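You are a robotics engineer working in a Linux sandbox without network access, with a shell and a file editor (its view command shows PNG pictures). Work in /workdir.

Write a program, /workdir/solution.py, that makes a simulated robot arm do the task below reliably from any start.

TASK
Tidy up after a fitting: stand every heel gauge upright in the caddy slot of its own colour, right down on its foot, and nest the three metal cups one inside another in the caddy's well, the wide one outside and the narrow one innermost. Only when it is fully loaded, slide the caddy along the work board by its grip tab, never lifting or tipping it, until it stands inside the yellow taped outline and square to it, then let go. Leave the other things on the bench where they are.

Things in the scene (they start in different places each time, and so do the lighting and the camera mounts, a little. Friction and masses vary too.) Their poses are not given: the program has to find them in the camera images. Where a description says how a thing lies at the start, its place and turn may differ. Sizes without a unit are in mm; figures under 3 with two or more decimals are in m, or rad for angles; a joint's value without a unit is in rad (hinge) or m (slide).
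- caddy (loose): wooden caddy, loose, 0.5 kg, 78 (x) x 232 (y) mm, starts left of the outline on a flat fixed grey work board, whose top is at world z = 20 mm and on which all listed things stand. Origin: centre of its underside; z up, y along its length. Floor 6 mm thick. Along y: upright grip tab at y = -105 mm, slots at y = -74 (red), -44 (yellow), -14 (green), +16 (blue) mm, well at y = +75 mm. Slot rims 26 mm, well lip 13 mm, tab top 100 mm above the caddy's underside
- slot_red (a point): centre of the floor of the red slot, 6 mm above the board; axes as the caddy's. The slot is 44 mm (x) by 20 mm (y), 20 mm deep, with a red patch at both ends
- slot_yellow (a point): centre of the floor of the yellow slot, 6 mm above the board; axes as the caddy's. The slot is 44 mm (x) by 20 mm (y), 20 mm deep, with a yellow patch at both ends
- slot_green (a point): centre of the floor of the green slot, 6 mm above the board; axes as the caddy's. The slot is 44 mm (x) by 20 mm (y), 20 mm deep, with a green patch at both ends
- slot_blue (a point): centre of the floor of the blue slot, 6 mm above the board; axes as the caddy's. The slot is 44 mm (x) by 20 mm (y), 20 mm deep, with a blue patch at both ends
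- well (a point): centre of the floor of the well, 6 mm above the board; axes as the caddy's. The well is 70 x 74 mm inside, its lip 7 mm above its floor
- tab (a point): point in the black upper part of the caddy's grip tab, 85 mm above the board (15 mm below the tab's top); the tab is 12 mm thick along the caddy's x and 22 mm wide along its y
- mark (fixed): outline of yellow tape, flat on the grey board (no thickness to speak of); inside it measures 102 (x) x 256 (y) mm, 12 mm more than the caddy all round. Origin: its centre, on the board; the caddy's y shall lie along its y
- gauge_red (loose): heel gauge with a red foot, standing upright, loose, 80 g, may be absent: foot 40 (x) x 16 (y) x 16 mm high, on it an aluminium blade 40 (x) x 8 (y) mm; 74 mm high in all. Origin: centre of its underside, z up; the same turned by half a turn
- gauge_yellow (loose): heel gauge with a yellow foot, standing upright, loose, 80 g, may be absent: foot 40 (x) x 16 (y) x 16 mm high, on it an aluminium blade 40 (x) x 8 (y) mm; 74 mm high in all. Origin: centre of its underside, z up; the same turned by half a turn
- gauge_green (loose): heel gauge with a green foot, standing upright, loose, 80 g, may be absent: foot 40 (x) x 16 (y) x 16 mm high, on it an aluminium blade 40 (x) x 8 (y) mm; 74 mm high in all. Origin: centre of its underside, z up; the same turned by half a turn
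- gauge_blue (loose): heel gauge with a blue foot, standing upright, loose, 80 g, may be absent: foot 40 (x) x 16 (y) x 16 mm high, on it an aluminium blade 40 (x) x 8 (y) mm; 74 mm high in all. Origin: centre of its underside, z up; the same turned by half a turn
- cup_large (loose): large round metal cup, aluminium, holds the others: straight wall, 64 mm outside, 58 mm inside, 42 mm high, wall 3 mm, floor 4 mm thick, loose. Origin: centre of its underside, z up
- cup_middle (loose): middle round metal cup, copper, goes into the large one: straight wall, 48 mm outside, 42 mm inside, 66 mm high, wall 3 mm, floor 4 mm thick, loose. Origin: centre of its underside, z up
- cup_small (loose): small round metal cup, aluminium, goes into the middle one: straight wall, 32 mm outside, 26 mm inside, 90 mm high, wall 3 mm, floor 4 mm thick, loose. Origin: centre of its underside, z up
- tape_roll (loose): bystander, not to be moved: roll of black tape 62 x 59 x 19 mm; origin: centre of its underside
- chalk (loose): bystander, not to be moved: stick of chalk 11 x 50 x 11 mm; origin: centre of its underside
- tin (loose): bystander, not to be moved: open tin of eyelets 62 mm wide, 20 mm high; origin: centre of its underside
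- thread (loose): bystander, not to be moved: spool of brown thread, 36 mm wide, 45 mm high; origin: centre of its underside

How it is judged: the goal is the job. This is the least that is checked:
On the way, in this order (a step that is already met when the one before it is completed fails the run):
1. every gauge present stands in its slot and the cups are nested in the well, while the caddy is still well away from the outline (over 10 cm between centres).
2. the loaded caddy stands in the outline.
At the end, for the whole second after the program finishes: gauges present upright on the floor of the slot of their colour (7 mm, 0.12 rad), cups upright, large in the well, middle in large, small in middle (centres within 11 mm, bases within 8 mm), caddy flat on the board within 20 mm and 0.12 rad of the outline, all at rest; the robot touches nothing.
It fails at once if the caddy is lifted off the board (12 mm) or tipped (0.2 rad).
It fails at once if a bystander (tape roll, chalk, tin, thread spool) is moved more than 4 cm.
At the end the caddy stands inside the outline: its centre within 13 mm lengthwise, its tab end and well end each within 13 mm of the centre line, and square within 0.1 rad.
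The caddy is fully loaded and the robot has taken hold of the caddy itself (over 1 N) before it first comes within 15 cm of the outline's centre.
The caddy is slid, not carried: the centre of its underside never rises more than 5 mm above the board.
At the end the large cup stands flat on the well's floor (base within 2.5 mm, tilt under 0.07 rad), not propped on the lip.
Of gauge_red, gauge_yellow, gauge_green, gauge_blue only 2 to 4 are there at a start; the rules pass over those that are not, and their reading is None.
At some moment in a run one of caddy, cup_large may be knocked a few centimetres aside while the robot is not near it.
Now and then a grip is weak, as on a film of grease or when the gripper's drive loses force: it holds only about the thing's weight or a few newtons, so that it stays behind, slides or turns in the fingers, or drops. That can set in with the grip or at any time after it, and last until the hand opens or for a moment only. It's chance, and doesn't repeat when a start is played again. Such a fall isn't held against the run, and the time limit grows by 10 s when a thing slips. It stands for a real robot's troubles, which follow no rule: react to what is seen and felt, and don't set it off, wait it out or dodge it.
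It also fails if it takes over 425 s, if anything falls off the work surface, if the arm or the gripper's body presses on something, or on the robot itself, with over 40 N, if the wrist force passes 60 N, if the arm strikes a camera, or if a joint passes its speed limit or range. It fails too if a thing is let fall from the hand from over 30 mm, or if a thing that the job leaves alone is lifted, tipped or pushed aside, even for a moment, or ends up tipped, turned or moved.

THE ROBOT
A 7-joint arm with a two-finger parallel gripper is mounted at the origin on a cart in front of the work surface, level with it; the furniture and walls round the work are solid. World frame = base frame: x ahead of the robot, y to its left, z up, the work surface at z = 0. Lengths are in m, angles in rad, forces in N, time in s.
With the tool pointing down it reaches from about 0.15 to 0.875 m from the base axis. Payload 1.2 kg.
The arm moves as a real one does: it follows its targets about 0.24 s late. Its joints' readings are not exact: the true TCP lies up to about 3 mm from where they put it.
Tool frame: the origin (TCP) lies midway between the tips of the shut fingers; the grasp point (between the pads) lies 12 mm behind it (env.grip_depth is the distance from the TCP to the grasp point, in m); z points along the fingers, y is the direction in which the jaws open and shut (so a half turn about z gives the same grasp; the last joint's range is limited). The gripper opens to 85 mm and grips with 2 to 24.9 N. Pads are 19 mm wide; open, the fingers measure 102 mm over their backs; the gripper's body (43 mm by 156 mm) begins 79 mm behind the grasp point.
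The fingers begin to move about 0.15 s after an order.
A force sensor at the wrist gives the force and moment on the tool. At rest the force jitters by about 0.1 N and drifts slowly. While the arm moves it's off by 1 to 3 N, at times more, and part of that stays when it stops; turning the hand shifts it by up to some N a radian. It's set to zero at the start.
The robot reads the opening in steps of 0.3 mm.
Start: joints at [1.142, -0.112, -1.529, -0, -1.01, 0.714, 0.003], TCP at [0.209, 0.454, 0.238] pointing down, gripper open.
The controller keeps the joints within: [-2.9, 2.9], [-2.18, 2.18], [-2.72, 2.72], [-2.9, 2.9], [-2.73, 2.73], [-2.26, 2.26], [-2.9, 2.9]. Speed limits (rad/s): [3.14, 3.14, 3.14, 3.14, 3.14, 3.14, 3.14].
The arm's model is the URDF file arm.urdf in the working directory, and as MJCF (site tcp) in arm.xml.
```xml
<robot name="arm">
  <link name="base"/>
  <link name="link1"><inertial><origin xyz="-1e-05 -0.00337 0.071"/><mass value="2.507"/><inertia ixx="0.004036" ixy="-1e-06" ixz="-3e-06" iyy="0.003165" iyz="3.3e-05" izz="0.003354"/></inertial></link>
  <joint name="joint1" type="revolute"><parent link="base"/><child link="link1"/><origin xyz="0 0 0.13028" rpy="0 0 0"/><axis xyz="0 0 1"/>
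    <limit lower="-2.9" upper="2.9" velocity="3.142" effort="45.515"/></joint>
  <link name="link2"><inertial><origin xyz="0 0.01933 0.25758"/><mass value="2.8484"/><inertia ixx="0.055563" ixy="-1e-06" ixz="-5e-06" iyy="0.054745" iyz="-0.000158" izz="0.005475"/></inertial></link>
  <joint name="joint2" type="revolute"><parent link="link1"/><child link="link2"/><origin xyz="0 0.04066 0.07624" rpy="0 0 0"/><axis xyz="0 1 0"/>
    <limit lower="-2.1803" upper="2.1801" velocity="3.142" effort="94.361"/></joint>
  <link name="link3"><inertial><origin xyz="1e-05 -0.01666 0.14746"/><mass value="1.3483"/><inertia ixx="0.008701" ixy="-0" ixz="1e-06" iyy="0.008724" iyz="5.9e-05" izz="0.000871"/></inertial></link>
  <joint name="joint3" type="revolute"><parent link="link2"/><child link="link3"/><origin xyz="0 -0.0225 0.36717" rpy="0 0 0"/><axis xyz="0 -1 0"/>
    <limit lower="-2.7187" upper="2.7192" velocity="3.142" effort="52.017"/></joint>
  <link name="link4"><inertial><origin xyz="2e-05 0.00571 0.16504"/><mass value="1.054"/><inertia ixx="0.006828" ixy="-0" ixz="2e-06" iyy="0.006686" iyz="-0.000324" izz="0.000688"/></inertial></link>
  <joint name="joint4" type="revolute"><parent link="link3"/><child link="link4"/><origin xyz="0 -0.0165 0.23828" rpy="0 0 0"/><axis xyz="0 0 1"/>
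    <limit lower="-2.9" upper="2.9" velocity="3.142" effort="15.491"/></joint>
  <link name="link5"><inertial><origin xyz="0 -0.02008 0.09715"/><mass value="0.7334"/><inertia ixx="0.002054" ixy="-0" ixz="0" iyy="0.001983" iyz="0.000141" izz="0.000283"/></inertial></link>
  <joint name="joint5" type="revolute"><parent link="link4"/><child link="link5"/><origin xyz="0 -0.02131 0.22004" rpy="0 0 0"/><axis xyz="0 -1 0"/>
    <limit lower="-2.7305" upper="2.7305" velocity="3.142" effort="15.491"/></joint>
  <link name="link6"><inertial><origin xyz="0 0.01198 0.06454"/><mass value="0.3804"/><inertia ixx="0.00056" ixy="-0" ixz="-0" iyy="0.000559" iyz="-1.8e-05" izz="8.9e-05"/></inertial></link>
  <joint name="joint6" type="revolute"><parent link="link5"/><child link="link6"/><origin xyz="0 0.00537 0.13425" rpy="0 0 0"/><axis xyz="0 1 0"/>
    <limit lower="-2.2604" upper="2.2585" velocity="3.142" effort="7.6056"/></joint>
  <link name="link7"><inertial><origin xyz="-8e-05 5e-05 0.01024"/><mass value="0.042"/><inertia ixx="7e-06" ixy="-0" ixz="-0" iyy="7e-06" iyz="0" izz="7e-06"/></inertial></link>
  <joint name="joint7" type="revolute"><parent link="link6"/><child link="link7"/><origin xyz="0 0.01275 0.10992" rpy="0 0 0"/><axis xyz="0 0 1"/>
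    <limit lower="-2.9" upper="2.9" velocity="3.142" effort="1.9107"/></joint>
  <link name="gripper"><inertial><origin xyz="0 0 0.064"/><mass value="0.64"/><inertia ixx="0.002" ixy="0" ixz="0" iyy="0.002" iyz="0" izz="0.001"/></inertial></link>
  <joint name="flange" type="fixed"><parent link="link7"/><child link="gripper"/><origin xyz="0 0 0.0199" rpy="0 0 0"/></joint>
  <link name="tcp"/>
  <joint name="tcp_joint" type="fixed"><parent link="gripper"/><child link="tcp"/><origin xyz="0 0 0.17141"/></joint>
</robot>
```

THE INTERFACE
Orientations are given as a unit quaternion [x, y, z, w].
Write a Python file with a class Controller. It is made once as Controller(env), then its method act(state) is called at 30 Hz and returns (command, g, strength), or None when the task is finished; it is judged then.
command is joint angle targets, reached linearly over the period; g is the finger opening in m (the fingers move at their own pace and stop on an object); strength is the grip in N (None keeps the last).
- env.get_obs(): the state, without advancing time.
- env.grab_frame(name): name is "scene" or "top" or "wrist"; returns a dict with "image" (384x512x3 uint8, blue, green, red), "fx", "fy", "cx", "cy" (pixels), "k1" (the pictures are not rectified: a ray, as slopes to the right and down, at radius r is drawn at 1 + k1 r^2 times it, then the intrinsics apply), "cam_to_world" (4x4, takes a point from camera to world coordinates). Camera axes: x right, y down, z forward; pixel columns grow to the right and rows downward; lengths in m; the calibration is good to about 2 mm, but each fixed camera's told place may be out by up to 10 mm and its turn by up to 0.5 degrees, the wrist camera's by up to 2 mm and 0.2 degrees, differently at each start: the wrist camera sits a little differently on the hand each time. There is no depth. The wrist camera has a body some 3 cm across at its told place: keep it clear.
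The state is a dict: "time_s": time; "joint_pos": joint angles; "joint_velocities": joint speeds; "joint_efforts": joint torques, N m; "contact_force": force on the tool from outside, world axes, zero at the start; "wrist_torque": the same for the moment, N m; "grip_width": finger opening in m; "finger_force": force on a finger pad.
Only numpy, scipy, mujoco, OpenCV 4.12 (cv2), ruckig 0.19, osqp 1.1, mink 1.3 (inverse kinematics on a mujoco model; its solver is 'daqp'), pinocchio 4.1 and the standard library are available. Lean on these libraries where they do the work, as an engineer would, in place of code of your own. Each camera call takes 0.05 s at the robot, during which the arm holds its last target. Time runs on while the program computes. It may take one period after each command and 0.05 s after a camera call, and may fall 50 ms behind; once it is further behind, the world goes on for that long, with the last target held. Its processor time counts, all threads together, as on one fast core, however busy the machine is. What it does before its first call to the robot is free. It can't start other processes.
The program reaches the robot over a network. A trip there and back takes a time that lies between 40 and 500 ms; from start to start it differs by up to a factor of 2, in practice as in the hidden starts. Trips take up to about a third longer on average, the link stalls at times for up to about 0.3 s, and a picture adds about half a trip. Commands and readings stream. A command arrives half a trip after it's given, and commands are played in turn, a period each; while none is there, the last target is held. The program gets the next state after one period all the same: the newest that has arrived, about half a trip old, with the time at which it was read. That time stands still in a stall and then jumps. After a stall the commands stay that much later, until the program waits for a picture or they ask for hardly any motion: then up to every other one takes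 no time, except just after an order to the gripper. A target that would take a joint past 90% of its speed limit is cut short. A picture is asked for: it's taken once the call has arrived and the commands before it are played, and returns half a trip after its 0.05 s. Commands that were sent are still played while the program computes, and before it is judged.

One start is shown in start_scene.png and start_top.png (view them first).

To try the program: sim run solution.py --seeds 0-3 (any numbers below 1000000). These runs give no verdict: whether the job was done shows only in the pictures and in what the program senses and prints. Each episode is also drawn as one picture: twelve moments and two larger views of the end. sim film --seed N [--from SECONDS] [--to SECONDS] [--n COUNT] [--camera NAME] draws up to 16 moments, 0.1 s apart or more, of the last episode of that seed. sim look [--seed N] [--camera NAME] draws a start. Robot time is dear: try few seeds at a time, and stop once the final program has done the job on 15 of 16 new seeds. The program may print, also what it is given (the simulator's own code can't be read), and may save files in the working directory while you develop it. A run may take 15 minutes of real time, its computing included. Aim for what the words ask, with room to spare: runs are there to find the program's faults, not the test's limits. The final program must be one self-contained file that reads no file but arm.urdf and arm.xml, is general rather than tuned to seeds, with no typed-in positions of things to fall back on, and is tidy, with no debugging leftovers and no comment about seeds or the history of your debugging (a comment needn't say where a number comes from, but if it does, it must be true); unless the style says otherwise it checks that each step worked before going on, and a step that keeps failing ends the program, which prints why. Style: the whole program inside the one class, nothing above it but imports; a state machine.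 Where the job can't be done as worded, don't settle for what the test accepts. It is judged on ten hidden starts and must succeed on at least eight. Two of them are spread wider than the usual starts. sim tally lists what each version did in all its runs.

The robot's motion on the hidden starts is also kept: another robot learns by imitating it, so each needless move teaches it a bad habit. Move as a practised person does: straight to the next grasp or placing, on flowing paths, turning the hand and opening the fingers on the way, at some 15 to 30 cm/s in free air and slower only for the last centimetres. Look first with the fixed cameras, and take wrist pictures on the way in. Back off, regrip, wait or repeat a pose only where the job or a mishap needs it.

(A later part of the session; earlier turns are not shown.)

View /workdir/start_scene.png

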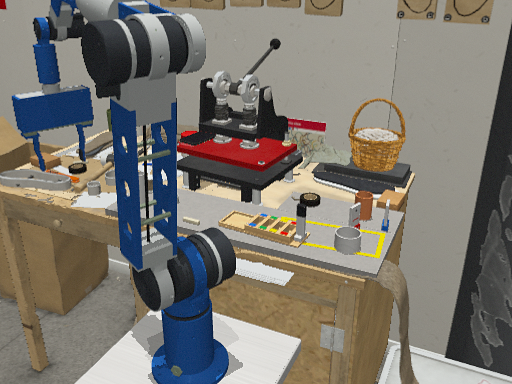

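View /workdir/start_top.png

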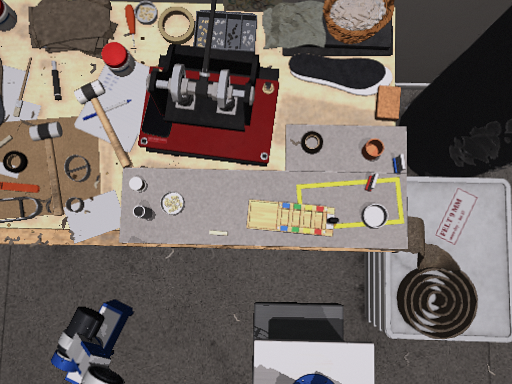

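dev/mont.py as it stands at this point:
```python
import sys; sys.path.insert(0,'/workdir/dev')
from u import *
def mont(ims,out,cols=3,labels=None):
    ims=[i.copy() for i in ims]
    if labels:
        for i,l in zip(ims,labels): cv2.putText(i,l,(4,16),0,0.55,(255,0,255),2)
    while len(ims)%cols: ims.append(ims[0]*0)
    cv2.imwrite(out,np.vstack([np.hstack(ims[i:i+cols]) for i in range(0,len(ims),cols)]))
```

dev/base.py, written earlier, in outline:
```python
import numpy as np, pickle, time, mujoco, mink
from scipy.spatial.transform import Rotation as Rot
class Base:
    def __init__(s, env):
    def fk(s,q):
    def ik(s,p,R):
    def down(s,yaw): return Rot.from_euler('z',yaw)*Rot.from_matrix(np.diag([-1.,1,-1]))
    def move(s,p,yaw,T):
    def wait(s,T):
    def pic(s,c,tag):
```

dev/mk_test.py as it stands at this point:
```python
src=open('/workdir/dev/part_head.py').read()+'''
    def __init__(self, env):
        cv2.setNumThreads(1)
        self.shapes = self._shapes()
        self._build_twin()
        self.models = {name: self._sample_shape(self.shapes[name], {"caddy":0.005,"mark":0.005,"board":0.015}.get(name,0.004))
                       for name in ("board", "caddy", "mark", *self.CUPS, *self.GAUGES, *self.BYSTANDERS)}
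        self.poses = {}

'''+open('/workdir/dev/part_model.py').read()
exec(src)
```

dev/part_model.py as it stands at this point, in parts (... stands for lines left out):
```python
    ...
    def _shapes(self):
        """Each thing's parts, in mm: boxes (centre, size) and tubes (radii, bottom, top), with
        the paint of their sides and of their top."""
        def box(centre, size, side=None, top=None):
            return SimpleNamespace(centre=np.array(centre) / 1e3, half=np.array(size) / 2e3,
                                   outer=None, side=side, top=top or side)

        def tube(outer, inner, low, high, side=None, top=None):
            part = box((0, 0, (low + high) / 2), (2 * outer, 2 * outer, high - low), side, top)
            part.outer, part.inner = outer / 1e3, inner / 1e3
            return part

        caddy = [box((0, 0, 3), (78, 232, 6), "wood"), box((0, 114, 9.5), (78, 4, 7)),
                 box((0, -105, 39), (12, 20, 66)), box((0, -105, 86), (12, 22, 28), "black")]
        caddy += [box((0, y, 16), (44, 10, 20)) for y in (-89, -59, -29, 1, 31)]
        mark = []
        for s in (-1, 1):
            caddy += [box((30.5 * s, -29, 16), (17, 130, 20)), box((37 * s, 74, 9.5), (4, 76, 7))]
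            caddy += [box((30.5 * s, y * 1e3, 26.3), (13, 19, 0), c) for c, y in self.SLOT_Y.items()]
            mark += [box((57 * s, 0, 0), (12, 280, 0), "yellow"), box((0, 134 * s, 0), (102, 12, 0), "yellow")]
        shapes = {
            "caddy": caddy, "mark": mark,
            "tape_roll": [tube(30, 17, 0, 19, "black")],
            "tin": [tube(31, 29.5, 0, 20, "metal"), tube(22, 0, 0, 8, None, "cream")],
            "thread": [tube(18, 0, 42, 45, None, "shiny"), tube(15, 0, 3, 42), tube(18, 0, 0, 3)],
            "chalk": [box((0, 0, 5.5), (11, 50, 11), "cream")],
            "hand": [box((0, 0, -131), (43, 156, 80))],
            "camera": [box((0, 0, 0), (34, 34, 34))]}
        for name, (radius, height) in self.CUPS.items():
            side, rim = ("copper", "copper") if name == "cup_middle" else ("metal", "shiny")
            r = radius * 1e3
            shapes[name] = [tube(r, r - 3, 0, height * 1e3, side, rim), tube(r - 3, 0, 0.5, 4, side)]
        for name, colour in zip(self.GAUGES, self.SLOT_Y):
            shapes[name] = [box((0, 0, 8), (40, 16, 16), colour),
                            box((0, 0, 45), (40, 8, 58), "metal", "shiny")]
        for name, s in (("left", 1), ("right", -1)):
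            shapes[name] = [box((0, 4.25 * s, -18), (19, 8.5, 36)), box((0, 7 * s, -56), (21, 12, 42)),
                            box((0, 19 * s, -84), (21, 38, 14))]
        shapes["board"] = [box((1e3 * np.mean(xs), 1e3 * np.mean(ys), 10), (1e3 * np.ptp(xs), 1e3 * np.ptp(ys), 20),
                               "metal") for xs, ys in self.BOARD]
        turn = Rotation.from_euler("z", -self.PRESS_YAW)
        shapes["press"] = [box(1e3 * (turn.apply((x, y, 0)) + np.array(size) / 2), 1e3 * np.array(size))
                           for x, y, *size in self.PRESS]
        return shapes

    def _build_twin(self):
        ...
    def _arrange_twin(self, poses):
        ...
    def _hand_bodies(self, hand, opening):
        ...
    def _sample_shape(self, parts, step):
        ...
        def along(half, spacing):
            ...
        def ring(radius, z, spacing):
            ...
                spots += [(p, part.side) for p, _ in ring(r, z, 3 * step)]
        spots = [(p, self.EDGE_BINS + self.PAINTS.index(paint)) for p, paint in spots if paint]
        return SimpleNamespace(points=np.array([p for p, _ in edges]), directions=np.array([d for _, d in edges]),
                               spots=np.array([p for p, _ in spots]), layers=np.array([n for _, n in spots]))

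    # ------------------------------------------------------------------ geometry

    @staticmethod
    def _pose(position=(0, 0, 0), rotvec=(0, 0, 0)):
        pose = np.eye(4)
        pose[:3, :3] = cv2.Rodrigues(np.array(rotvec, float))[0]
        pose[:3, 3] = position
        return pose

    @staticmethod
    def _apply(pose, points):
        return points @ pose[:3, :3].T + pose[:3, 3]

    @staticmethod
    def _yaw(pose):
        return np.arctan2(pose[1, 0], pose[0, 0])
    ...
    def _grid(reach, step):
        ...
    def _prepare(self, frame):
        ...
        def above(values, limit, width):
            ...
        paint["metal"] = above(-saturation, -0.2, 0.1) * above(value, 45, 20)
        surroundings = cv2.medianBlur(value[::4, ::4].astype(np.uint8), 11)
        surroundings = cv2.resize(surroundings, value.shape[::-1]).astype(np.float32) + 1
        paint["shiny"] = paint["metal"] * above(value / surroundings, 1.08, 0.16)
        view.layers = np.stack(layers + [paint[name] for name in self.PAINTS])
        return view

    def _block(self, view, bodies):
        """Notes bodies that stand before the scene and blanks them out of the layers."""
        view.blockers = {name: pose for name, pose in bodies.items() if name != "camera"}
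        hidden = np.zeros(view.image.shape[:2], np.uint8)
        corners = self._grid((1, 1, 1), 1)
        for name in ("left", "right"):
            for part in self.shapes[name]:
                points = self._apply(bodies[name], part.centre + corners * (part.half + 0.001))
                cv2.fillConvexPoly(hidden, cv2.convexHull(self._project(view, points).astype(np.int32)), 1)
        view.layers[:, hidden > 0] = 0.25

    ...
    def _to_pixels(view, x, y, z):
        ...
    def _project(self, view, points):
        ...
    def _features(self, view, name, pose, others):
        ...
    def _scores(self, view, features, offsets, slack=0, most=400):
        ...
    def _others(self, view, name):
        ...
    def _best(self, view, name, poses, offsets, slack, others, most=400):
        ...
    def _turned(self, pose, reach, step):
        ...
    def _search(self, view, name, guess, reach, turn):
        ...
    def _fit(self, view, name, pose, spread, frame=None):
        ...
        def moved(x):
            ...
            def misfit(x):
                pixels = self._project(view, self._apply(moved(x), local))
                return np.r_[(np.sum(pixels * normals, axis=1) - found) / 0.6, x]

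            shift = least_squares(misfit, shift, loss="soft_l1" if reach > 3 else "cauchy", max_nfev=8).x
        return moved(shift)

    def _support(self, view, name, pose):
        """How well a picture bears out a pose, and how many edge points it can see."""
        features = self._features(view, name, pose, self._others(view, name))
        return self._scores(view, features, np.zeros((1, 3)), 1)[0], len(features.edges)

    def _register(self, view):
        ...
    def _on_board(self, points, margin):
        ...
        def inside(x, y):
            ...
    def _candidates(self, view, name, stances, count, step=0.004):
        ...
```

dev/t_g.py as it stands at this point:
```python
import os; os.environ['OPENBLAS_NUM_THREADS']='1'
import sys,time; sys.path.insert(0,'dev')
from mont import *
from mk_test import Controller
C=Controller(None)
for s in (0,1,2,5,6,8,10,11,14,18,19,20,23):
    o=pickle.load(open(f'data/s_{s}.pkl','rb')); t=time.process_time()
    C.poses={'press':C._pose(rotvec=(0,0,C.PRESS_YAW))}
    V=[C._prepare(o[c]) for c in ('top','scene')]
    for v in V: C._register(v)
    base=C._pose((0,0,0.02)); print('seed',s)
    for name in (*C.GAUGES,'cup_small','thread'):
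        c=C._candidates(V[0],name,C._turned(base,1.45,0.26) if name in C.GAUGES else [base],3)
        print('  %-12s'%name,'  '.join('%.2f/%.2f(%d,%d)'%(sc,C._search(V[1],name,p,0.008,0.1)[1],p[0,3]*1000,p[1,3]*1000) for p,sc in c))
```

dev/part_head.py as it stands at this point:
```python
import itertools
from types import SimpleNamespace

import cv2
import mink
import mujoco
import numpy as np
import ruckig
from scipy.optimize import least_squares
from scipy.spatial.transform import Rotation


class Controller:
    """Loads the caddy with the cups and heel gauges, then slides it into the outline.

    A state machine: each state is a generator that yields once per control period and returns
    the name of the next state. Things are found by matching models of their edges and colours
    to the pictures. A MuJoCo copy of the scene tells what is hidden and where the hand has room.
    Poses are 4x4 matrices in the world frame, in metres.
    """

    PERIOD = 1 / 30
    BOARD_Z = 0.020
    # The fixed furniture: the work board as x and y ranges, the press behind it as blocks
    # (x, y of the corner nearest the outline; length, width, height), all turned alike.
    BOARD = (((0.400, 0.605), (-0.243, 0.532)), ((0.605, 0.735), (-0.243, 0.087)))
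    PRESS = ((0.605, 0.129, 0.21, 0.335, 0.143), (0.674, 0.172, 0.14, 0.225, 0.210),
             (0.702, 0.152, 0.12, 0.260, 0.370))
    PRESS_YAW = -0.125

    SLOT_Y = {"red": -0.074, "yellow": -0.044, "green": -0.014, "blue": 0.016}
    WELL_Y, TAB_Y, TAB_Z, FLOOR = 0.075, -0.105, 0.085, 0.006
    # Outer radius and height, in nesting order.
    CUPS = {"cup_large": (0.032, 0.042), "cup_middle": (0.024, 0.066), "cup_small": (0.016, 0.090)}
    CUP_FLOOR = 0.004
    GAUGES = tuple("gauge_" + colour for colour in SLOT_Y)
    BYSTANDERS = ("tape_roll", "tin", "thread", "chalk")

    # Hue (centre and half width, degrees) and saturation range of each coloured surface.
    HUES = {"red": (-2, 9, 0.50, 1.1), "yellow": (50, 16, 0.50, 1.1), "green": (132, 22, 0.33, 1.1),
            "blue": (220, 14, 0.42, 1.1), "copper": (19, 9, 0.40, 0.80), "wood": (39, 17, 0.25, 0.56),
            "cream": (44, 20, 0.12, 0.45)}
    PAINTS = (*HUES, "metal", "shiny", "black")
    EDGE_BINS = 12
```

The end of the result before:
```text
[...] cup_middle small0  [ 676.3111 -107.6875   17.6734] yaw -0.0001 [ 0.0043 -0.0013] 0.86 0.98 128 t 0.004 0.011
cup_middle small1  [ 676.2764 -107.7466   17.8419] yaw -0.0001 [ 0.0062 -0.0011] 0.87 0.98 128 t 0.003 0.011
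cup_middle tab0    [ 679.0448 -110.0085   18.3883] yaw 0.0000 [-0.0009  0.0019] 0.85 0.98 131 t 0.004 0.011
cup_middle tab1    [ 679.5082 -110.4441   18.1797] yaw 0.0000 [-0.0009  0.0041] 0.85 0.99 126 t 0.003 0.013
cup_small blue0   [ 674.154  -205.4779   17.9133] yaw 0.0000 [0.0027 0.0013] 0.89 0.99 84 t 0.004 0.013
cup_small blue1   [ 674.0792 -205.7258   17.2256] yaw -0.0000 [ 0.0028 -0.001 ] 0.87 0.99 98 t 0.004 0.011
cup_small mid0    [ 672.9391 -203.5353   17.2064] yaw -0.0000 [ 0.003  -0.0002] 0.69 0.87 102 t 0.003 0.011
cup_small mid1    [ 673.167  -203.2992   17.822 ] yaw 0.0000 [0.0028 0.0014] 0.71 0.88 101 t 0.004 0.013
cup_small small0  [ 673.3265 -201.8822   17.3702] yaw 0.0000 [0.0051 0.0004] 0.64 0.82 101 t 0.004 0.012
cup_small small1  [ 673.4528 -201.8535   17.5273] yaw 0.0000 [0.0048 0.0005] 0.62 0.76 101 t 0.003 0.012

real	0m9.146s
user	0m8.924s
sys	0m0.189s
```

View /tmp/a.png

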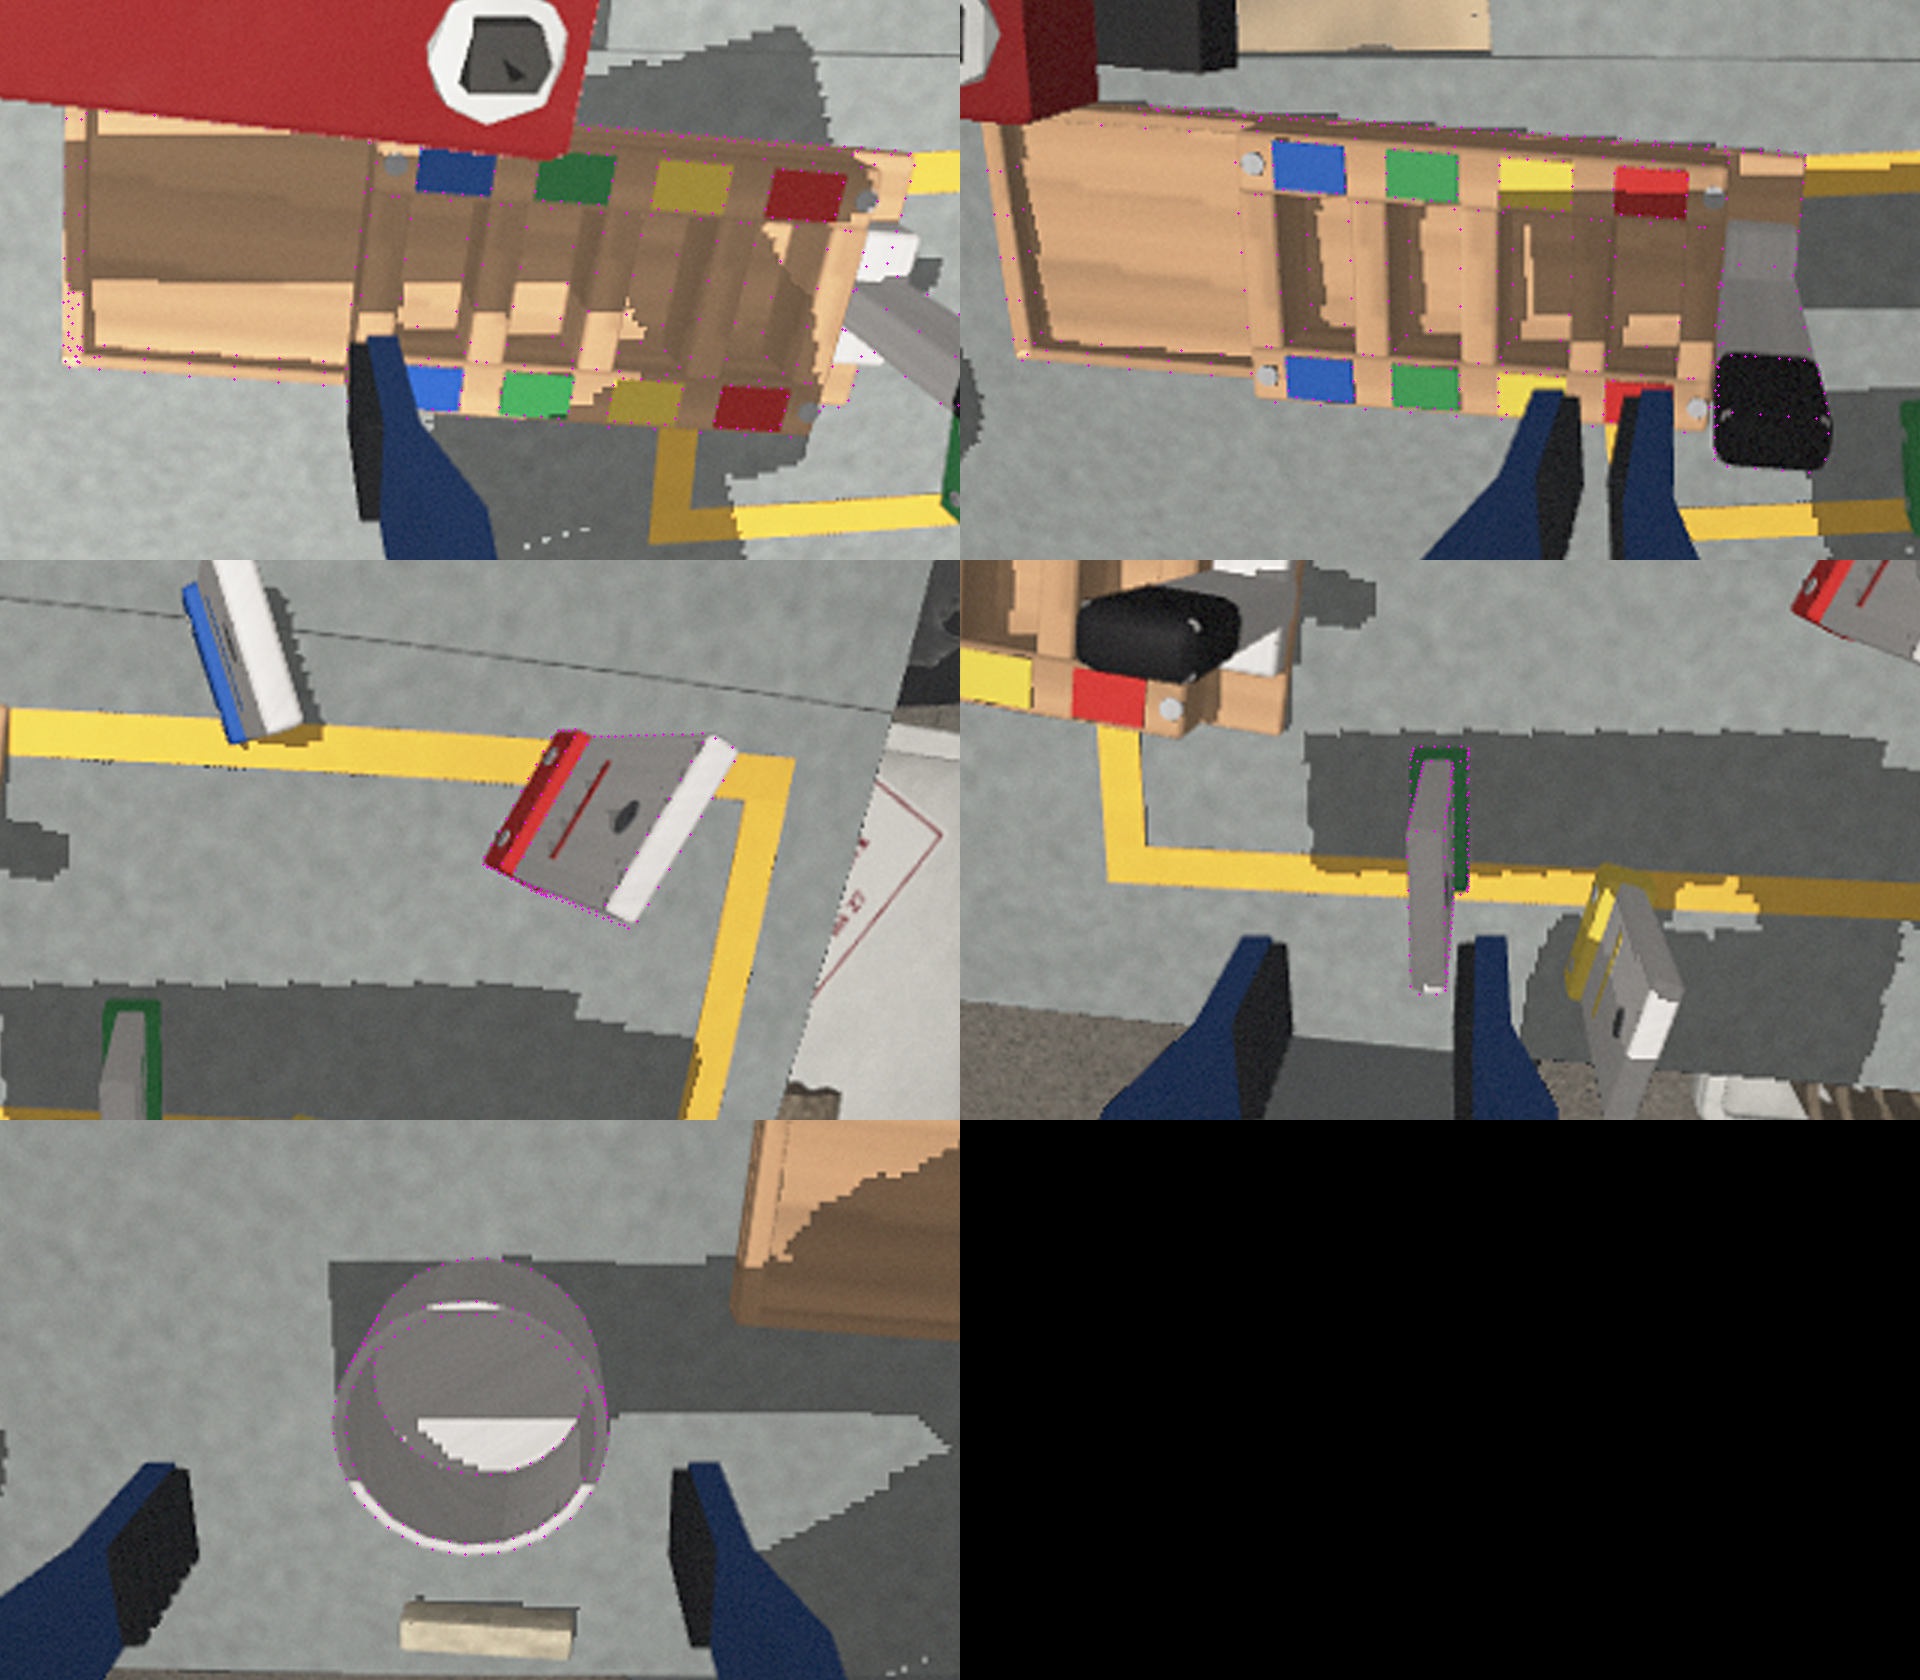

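```bash
cd /workdir; python - <<'E'
p='dev/part_model.py'; s=open(p).read()
a=s.index("    def _fit("); b=s.index("    def _support(")
s=s[:a]+'''    def _match(self, view, features, reach):
        """Looks across each model edge for the picture's edge, up to `reach` pixels away. Returns
        the matched points, their normals and where along the normals the edges were found."""
        steps = np.arange(-reach - 0.5, reach + 1, 0.5)
        normals, pixels = features.normals, self._project(view, features.edges)
        lines = (pixels[:, None] + steps[:, None] * normals[:, None]).astype(np.float32)
        xx, xy, yy = cv2.remap(view.tensor, lines, None, cv2.INTER_CUBIC).transpose(2, 0, 1)
        nx, ny = normals.T[:, :, None]
        across = np.maximum(xx * nx * nx + 2 * xy * nx * ny + yy * ny * ny, 1e-3)
        before, middle, after = across[:, :-2], across[:, 1:-1], across[:, 2:]
        peaks = (middle >= before) & (middle > after) & (middle > 0.75 * (xx + yy)[:, 1:-1])
        merit = peaks * middle / (middle + 12) * np.exp(-0.5 * (steps[1:-1] / reach) ** 2)
        rows = np.flatnonzero(merit.max(axis=1) > 0.3)
        peak = merit[rows].argmax(axis=1)
        a, b, c = (np.sqrt(values[rows, peak]) for values in (before, middle, after))
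        offsets = steps[peak + 1] + 0.25 * (a - c) / (a - 2 * b + c - 1e-6)
        return features.edges[rows], normals[rows], np.sum(pixels[rows] * normals[rows], axis=1) + offsets

    def _fit(self, view, name, pose, spread, frame=None):
        """Sub-pixel fit of a thing's edges. `spread` says how far the pose may be out along and
        about the axes of `frame` (by default the world's axes at the thing's origin)."""
        frame = self._pose(pose[:3, 3]) if frame is None else frame
        relative, spread, shift = np.linalg.inv(frame) @ pose, np.array(spread), np.zeros(6)
        others = self._others(view, name)

        def moved(x):
            return frame @ self._pose(*(x * spread).reshape(2, 3)) @ relative

        def misfit(x, local, normals, found):
            pixels = self._project(view, self._apply(moved(x), local))
            return np.r_[(np.sum(pixels * normals, axis=1) - found) / 0.6, x]

        for reach, loss in ((4.0, "soft_l1"), (2.5, "cauchy"), (1.5, "cauchy")):
            features = self._features(view, name, moved(shift), others)
            if len(features.edges) < 8:
                break
            points, normals, found = self._match(view, features, reach)
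            local = self._apply(np.linalg.inv(moved(shift)), points)
            shift = least_squares(misfit, shift, loss=loss, max_nfev=8, args=(local, normals, found)).x
        return moved(shift)

'''+s[b:]
open(p,'w').write(s)
E
cat > dev/t_ba.py <<'E'
import os; os.environ['OPENBLAS_NUM_THREADS']='1'
import sys,time,copy; sys.path.insert(0,'dev')
from mont import *
from mk_test import Controller
from base import Base
from scipy.optimize import least_squares
C=Controller(None); b=Base(None)
o=pickle.load(open(sorted(glob.glob('data/p1*'))[-1],'rb'))
W=[f for f in o['pics'] if f['cam']=='wrist' and not f['tag'].endswith('0')]
C.mount=np.linalg.inv(b.fk(W[0]['obs']['joint_pos']))@W[0]['cam_to_world']
C.poses={'press':C._pose(rotvec=(0,0,C.PRESS_YAW))}
v=C._prepare(o['pics'][0]); C._register(v); base=C._pose((0,0,0.02))
names=('caddy','mark',*C.GAUGES,*C.CUPS)
for name in names:
    st=C._turned(base,0.6,0.07) if name in('caddy','mark') else [base] if name in C.CUPS else C._turned(base,1.45,0.26)
    p=C._candidates(v,name,st,2)[0][0]; C.poses[name]=C._fit(v,name,p,(.003,.003,1e-5,1e-5,1e-5,.03))
D=[]
for f in W:
    v=C._prepare(f); hand=v.cam_to_world@np.linalg.inv(C.mount); C._block(v,C._hand_bodies(hand,f['obs']['grip_width']))
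    for k,name in enumerate(names):
        if C._support(v,name,C.poses[name])[1]<(45 if name not in('caddy','mark') else 100): continue
        p,sc=C._search(v,name,C.poses[name],0.012,0.1); p=C._fit(v,name,p,(.004,.004,.003,.004,.004,.03))
        P,N,F=C._match(v,C._features(v,name,p,C._others(v,name)),2.0)
        D.append((k,name,f,C._apply(np.linalg.inv(p),P),N,F))
lab='f cx cy k1 mx my mz ra rb rc j1 j2 j3 j4 j5 j6 j7 bladeW bladeT top footL footT footH rout rin cupH patchW patchL patchZ patchX tapeW'.split()
sig=np.array([.02,3,3,.03]+[.002]*3+[.003]*3+[.003]*7+[.002]*14)
def shape(name,L,g):
    L=L.copy(); s=np.sign
    if name.startswith('gauge'):
        bl=(L[:,2]>0.0161)|((L[:,2]>0.0159)&(abs(abs(L[:,1])-.004)<1e-5))
        ex=abs(abs(L[:,0])-.02)<1e-5
        L[:,0]+=ex*s(L[:,0])*np.where(bl,g['bladeW'],g['footL'])/2
        L[:,1]+=s(L[:,1])*np.where(bl,g['bladeT']*(abs(abs(L[:,1])-.004)<1e-5),g['footT']*(abs(abs(L[:,1])-.008)<1e-5))/2
        L[:,2]+=(L[:,2]>.0739)*g['top']+(abs(L[:,2]-.016)<1e-5)*g['footH']
    elif name.startswith('cup'):
        r=np.hypot(L[:,0],L[:,1]); R,H=C.CUPS[name]
        L[:,:2]*=(1+np.where(r>R-.001,g['rout'],g['rin'])/r)[:,None]; L[:,2]+=(L[:,2]>H-1e-4)*g['cupH']
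    elif name=='caddy':
        m=abs(L[:,2]-.0263)<1e-5; dy=(L[:,1]+.074+.015)%.03-.015; dx=abs(L[:,0])-.0305
        L[:,0]+=m*s(L[:,0])*(g['patchX']+(abs(dx)>.00649)*s(dx)*g['patchW']/2); L[:,1]+=m*(abs(dy)>.00949)*s(dy)*g['patchL']/2; L[:,2]+=m*g['patchZ']
    else:
        L[:,0]+=(abs(L[:,0])>.0629)*s(L[:,0])*g['tapeW']; L[:,1]+=(abs(L[:,1])>.1399)*s(L[:,1])*g['tapeW']
    return L
def res(x):
    a=x[:len(lab)]*sig; g=dict(zip(lab,a)); out=[x[:len(lab)]]; cams={}
    for k,name,f,L,N,F in D:
        if id(f) not in cams: cams[id(f)]=b.fk(f['obs']['joint_pos']+a[10:17])@C._pose(a[4:7])@C.mount@C._pose(rotvec=a[7:10])
        ff=dict(fx=f['fx']*(1+g['f']),fy=f['fy']*(1+g['f']),cx=f['cx']+g['cx'],cy=f['cy']+g['cy'],k1=f['k1']+g['k1'],cam_to_world=cams[id(f)])
        d=x[len(lab)+3*k:][:3]*[.001,.001,.01]; p=C._pose((d[0],d[1],0))@C.poses[name]@C._pose(rotvec=(0,0,d[2]))
        out.append((np.sum(proj(ff,C._apply(p,shape(name,L,g)))*N,1)-F)/0.5)
    return np.concatenate(out)
r=least_squares(res,np.zeros(len(lab)+3*len(names)),loss='soft_l1',max_nfev=30); r=least_squares(res,r.x,loss='cauchy',max_nfev=30)
cov=np.sqrt(np.diag(np.linalg.pinv(r.jac.T@r.jac)))
for l,x,s,c in zip(lab,r.x,sig,cov): print(l,'%.5f +- %.5f'%(x*s,c*s))
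print(np.median(abs(r.fun))*.5, r.x[len(lab):].reshape(-1,3))
E
python dev/t_ba.py
```

```text
f 0.00366 +- 0.00083
cx -0.05756 +- 0.14984
cy 1.71588 +- 0.27848
k1 -0.00006 +- 0.00046
mx -0.00075 +- 0.00015
my 0.00072 +- 0.00031
mz 0.00232 +- 0.00043
ra -0.00335 +- 0.00066
rb 0.00394 +- 0.00113
rc -0.00090 +- 0.00340
j1 -0.00000 +- 0.00300
j2 0.00022 +- 0.00057
j3 0.00713 +- 0.00090
j4 0.00467 +- 0.00026
j5 -0.00743 +- 0.00195
j6 -0.00506 +- 0.00170
j7 -0.00466 +- 0.00357
bladeW -0.00073 +- 0.00007
bladeT -0.00055 +- 0.00004
top -0.00057 +- 0.00009
footL -0.00044 +- 0.00008
footT -0.00055 +- 0.00007
footH -0.00096 +- 0.00009
rout -0.00004 +- 0.00078
rin 0.00016 +- 0.00069
cupH -0.00032 +- 0.00008
patchW 0.00008 +- 0.00005
patchL 0.00032 +- 0.00006
patchZ 0.00026 +- 0.00007
patchX 0.00001 +- 0.00003
tapeW 0.00025 +- 0.00004
0.23442860416108147 [[  0.5058   0.0178   0.3386]
 [  0.4317  -0.4503  -0.1496]
 [  1.8857  -1.366   -7.2361]
 [  2.8711  -0.791   -2.8462]
 [  0.4863  -1.0134  -1.1594]
 [  0.6239  -0.5241  -1.9057]
 [  0.1093  -1.8221 -11.9838]
 [  0.568   -0.9012 -13.9802]
 [ -1.1951  -0.8797  16.606 ]]
```

```bash
cd /workdir; python - <<'E'
p='dev/part_model.py'; s=open(p).read()
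s=s.replace('''[box((0, 0, 8), (40, 16, 16), colour),
                            box((0, 0, 45), (40, 8, 58), "metal", "shiny")]''','''[box((0, 0, 7.6), (39.6, 15.5, 15.2), colour),
                            box((0, 0, 44.35), (39.3, 7.5, 58.3), "metal", "shiny")]''')
s=s.replace("26.3), (13, 19, 0)","26.5), (13, 19.2, 0)")
a=s.index("    def _block("); b=s.index("    @staticmethod\n    def _to_pixels")
s=s[:a]+'''    def _blank(self, view, name, pose, layers=slice(None)):
        """Makes the layers non-committal where a body's boxes appear."""
        covered = np.zeros(view.image.shape[:2], np.uint8)
        for part in self.shapes[name]:
            corners = self._apply(pose, part.centre + self._grid((1, 1, 1), 1) * (part.half + 0.001))
            cv2.fillConvexPoly(covered, cv2.convexHull(np.round(self._project(view, corners)).astype(np.int32)), 1)
        view.layers[layers, covered > 0] = 0.15
        view.cache.clear()

'''+s[b:]
s+='''
    def _stances(self, name):
        """The ways a thing can stand on the board, as poses at x = y = 0."""
        upright = self._pose((0, 0, self.board_z))
        if name in ("caddy", "mark"):
            return self._turned(upright, 0.7, 0.08)
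        return [upright] if self.shapes[name][0].outer else self._turned(upright, 1.45, 0.26)

    def _overlaps(self, name, pose):
        """Whether a thing in this pose would stand where another is known to be."""
        points = self._apply(pose, 0.7 * self.models[name].points)
        for other in self.poses.keys() & self.models.keys() - {name, "mark"}:
            local = self._apply(np.linalg.inv(self.poses[other]), points)[:, :2]
            if np.all(np.abs(local) < self.shapes[other][0].half[:2], axis=1).mean() > 0.3:
                return True
        return False

    def _find_all(self, top, scene):
        """Finds everything on the board from above, with the side view as a second opinion."""
        flat = (0.003, 0.003, 1e-5, 1e-5, 1e-5, 0.03)
        for name in ("caddy", "mark", "tape_roll", "cup_middle", "thread", "cup_large", "tin", "cup_small", "chalk"):
            step = 0.007 if name in ("caddy", "mark") else 0.004
            for pose, score in self._candidates(top, name, self._stances(name), 4, step):
                if score > 0.4 and (name == "mark" or not self._overlaps(name, pose)):
                    self.poses[name] = self._fit(top, name, pose, flat)
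                    break
        if "mark" in self.poses:
            for view in (top, scene):
                self._blank(view, "mark", self.poses["mark"], self.EDGE_BINS + self.PAINTS.index("yellow"))
        rated = []
        for name in self.GAUGES:
            for pose, score in self._candidates(top, name, self._stances(name), 6):
                if not self._overlaps(name, pose):
                    second = self._search(scene, name, pose, 0.008, 0.1)[1]
                    rated.append((max(score, (score + second) / 2), name, pose, score, second))
        return sorted(rated, key=lambda entry: -entry[0])
'''
open(p,'w').write(s)
p='dev/part_head.py'; s=open(p).read()
s=s.replace('"red": (-2, 9, 0.50, 1.1)','"red": (-3, 10, 0.42, 1.1)').replace('"green": (132, 22, 0.33, 1.1)','"green": (132, 25, 0.27, 1.1)').replace('"blue": (220, 14, 0.42, 1.1)','"blue": (222, 18, 0.33, 1.1)')
open(p,'w').write(s)
p='dev/mk_test.py'; s=open(p).read()
s=s.replace('self.poses = {}','self.poses = {}; self.board_z=0.02')
open(p,'w').write(s)
E
cat > dev/t_g.py <<'E'
import os; os.environ['OPENBLAS_NUM_THREADS']='1'
import sys,time; sys.path.insert(0,'dev')
from mont import *
from mk_test import Controller
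C=Controller(None)
for s in (0,1,2,5,6,8,10,11,14,18,19,20,23):
    o=pickle.load(open(f'data/s_{s}.pkl','rb')); t=time.process_time()
    C.poses={'press':C._pose(rotvec=(0,0,C.PRESS_YAW))}
    V=[C._prepare(o[c]) for c in ('top','scene')]
    for v in V: C._register(v)
    r=C._find_all(*V); print('seed',s,'%.2fs'%(time.process_time()-t),' '.join('%s(%d,%d)'%(n,p[0,3]*1000,p[1,3]*1000) for n,p in C.poses.items()))
    for sc,n,p,a,b in r:
        if n in C.poses or C._overlaps(n,p) or sc<0.22: continue
        print('    ',n,'%.2f  %.2f/%.2f (%d,%d)'%(sc,a,b,p[0,3]*1000,p[1,3]*1000))
        if sc>0.4: C.poses[n]=p
E
python dev/t_g.py
```

```text
seed 0 1.26s press(0,0) caddy(547,115) mark(519,-81) tape_roll(656,14) cup_middle(679,-106) thread(559,493) cup_large(499,301) tin(476,472) cup_small(679,-199) chalk(419,301)
     gauge_green 0.59  0.56/0.62 (481,-43)
     gauge_red 0.58  0.53/0.62 (567,-151)
     gauge_yellow 0.53  0.49/0.57 (451,-99)
     gauge_blue 0.53  0.53/0.49 (595,-59)
seed 1 1.23s press(0,0) caddy(490,152) mark(487,-96) tape_roll(672,31) cup_middle(661,-74) thread(554,473) cup_large(675,-184) tin(459,471) cup_small(441,-197) chalk(420,305)
     gauge_blue 0.65  0.65/0.56 (501,366)
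     gauge_green 0.64  0.58/0.70 (437,-79)
     gauge_red 0.57  0.55/0.59 (561,-89)
     gauge_yellow 0.54  0.54/0.53 (547,-191)
seed 2 1.21s press(0,0) caddy(535,146) mark(504,-86) tape_roll(683,32) cup_middle(552,330) thread(566,413) cup_large(447,-128) tin(479,454) cup_small(646,-146) chalk(431,274)
     gauge_green 0.58  0.52/0.64 (481,-215)
     gauge_yellow 0.57  0.56/0.57 (663,-71)
seed 5 1.17s press(0,0) caddy(514,89) mark(472,-98) tape_roll(689,27) cup_middle(451,-92) thread(551,478) cup_large(558,-91) tin(468,453) cup_small(626,-190)
     gauge_red 0.62  0.62/0.12 (471,372)
     gauge_blue 0.61  0.53/0.69 (623,-37)
     gauge_yellow 0.60  0.55/0.66 (453,-207)
     gauge_green 0.56  0.50/0.63 (533,-205)
seed 6 1.17s press(0,0) caddy(526,87) mark(528,-89) tape_roll(680,33) cup_middle(508,-94) thread(554,437) cup_large(478,388) tin(458,488) cup_small(577,-75)
     gauge_blue 0.62  0.54/0.71 (527,-153)
     gauge_yellow 0.62  0.57/0.67 (611,-166)
     gauge_green 0.58  0.51/0.65 (651,-69)
     gauge_red 0.57  0.54/0.60 (433,-131)
seed 8 1.19s press(0,0) caddy(514,141) mark(521,-97) tape_roll(669,30) cup_middle(440,451) thread(499,363) cup_large(460,-41) tin(549,445) cup_small(520,-109) chalk(578,-72)
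     gauge_green 0.63  0.63/0.61 (601,-181)
     gauge_red 0.56  0.56/0.44 (569,-33)
     gauge_yellow 0.54  0.48/0.61 (468,-181)
seed 10 1.17s press(0,0) caddy(546,188) mark(499,-103) tape_roll(674,15) cup_middle(536,382) thread(568,446) cup_large(541,-79) tin(449,463) cup_small(434,-72) chalk(430,298)
     gauge_blue 0.67  0.66/0.68 (690,-110)
     gauge_green 0.61  0.61/0.58 (565,-181)
     gauge_yellow 0.58  0.53/0.62 (447,42)
     gauge_red 0.58  0.58/0.48 (485,6)
seed 11 1.14s press(0,0) caddy(534,146) mark(478,-80) tape_roll(662,8) cup_middle(497,-105) thread(555,483) cup_large(476,323) tin(458,485) cup_small(455,-48)
     gauge_red 0.63  0.62/0.64 (505,-187)
     gauge_green 0.61  0.57/0.65 (609,-135)
     gauge_yellow 0.33  0.33/0.24 (423,-219)
     gauge_yellow 0.32  0.32/0.12 (443,30)
     gauge_yellow 0.31  0.31/0.28 (439,-15)
seed 14 1.16s press(0,0) caddy(502,103) mark(509,-92) tape_roll(690,31) cup_middle(451,-98) thread(565,452) cup_large(556,-135) tin(480,472) cup_small(427,402) chalk(454,274)
     gauge_green 0.57  0.41/0.72 (543,-53)
     gauge_yellow 0.56  0.46/0.66 (645,-73)
     gauge_blue 0.36  0.26/0.46 (543,122)
seed 18 1.16s press(0,0) caddy(489,105) mark(527,-91) tape_roll(690,24) cup_middle(682,-143) thread(552,364) cup_large(622,-47) tin(455,479) cup_small(566,-143) chalk(446,315)
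     gauge_yellow 0.58  0.54/0.61 (467,-61)
     gauge_green 0.55  0.55/0.24 (555,430)
seed 19 1.16s press(0,0) caddy(482,32) mark(487,-87) tape_roll(683,36) cup_middle(598,26) thread(556,490) cup_large(581,-146) tin(475,428) cup_small(511,360) chalk(429,269)
     gauge_yellow 0.56  0.50/0.63 (663,-43)
     gauge_green 0.55  0.55/0.56 (665,-118)
seed 20 1.13s press(0,0) caddy(482,130) mark(495,-106) tape_roll(682,-75) cup_middle(474,-55) thread(553,486) cup_large(515,309) tin(448,479) cup_small(684,-158) chalk(419,300)
     gauge_yellow 0.62  0.56/0.68 (651,-215)
     gauge_red 0.57  0.54/0.61 (631,0)
     gauge_blue 0.56  0.44/0.68 (615,-165)
     gauge_green 0.56  0.49/0.62 (507,-123)
seed 23 1.16s press(0,0) caddy(494,174) mark(508,-84) tape_roll(638,-29) cup_middle(457,-35) thread(549,419) cup_large(572,-96) tin(460,478) cup_small(550,-174) chalk(421,283)
     gauge_yellow 0.66  0.60/0.72 (632,-171)
     gauge_green 0.62  0.62/0.62 (461,-115)
     gauge_blue 0.60  0.60/0.54 (601,28)
     gauge_red 0.27  0.27/0.21 (525,109)
```

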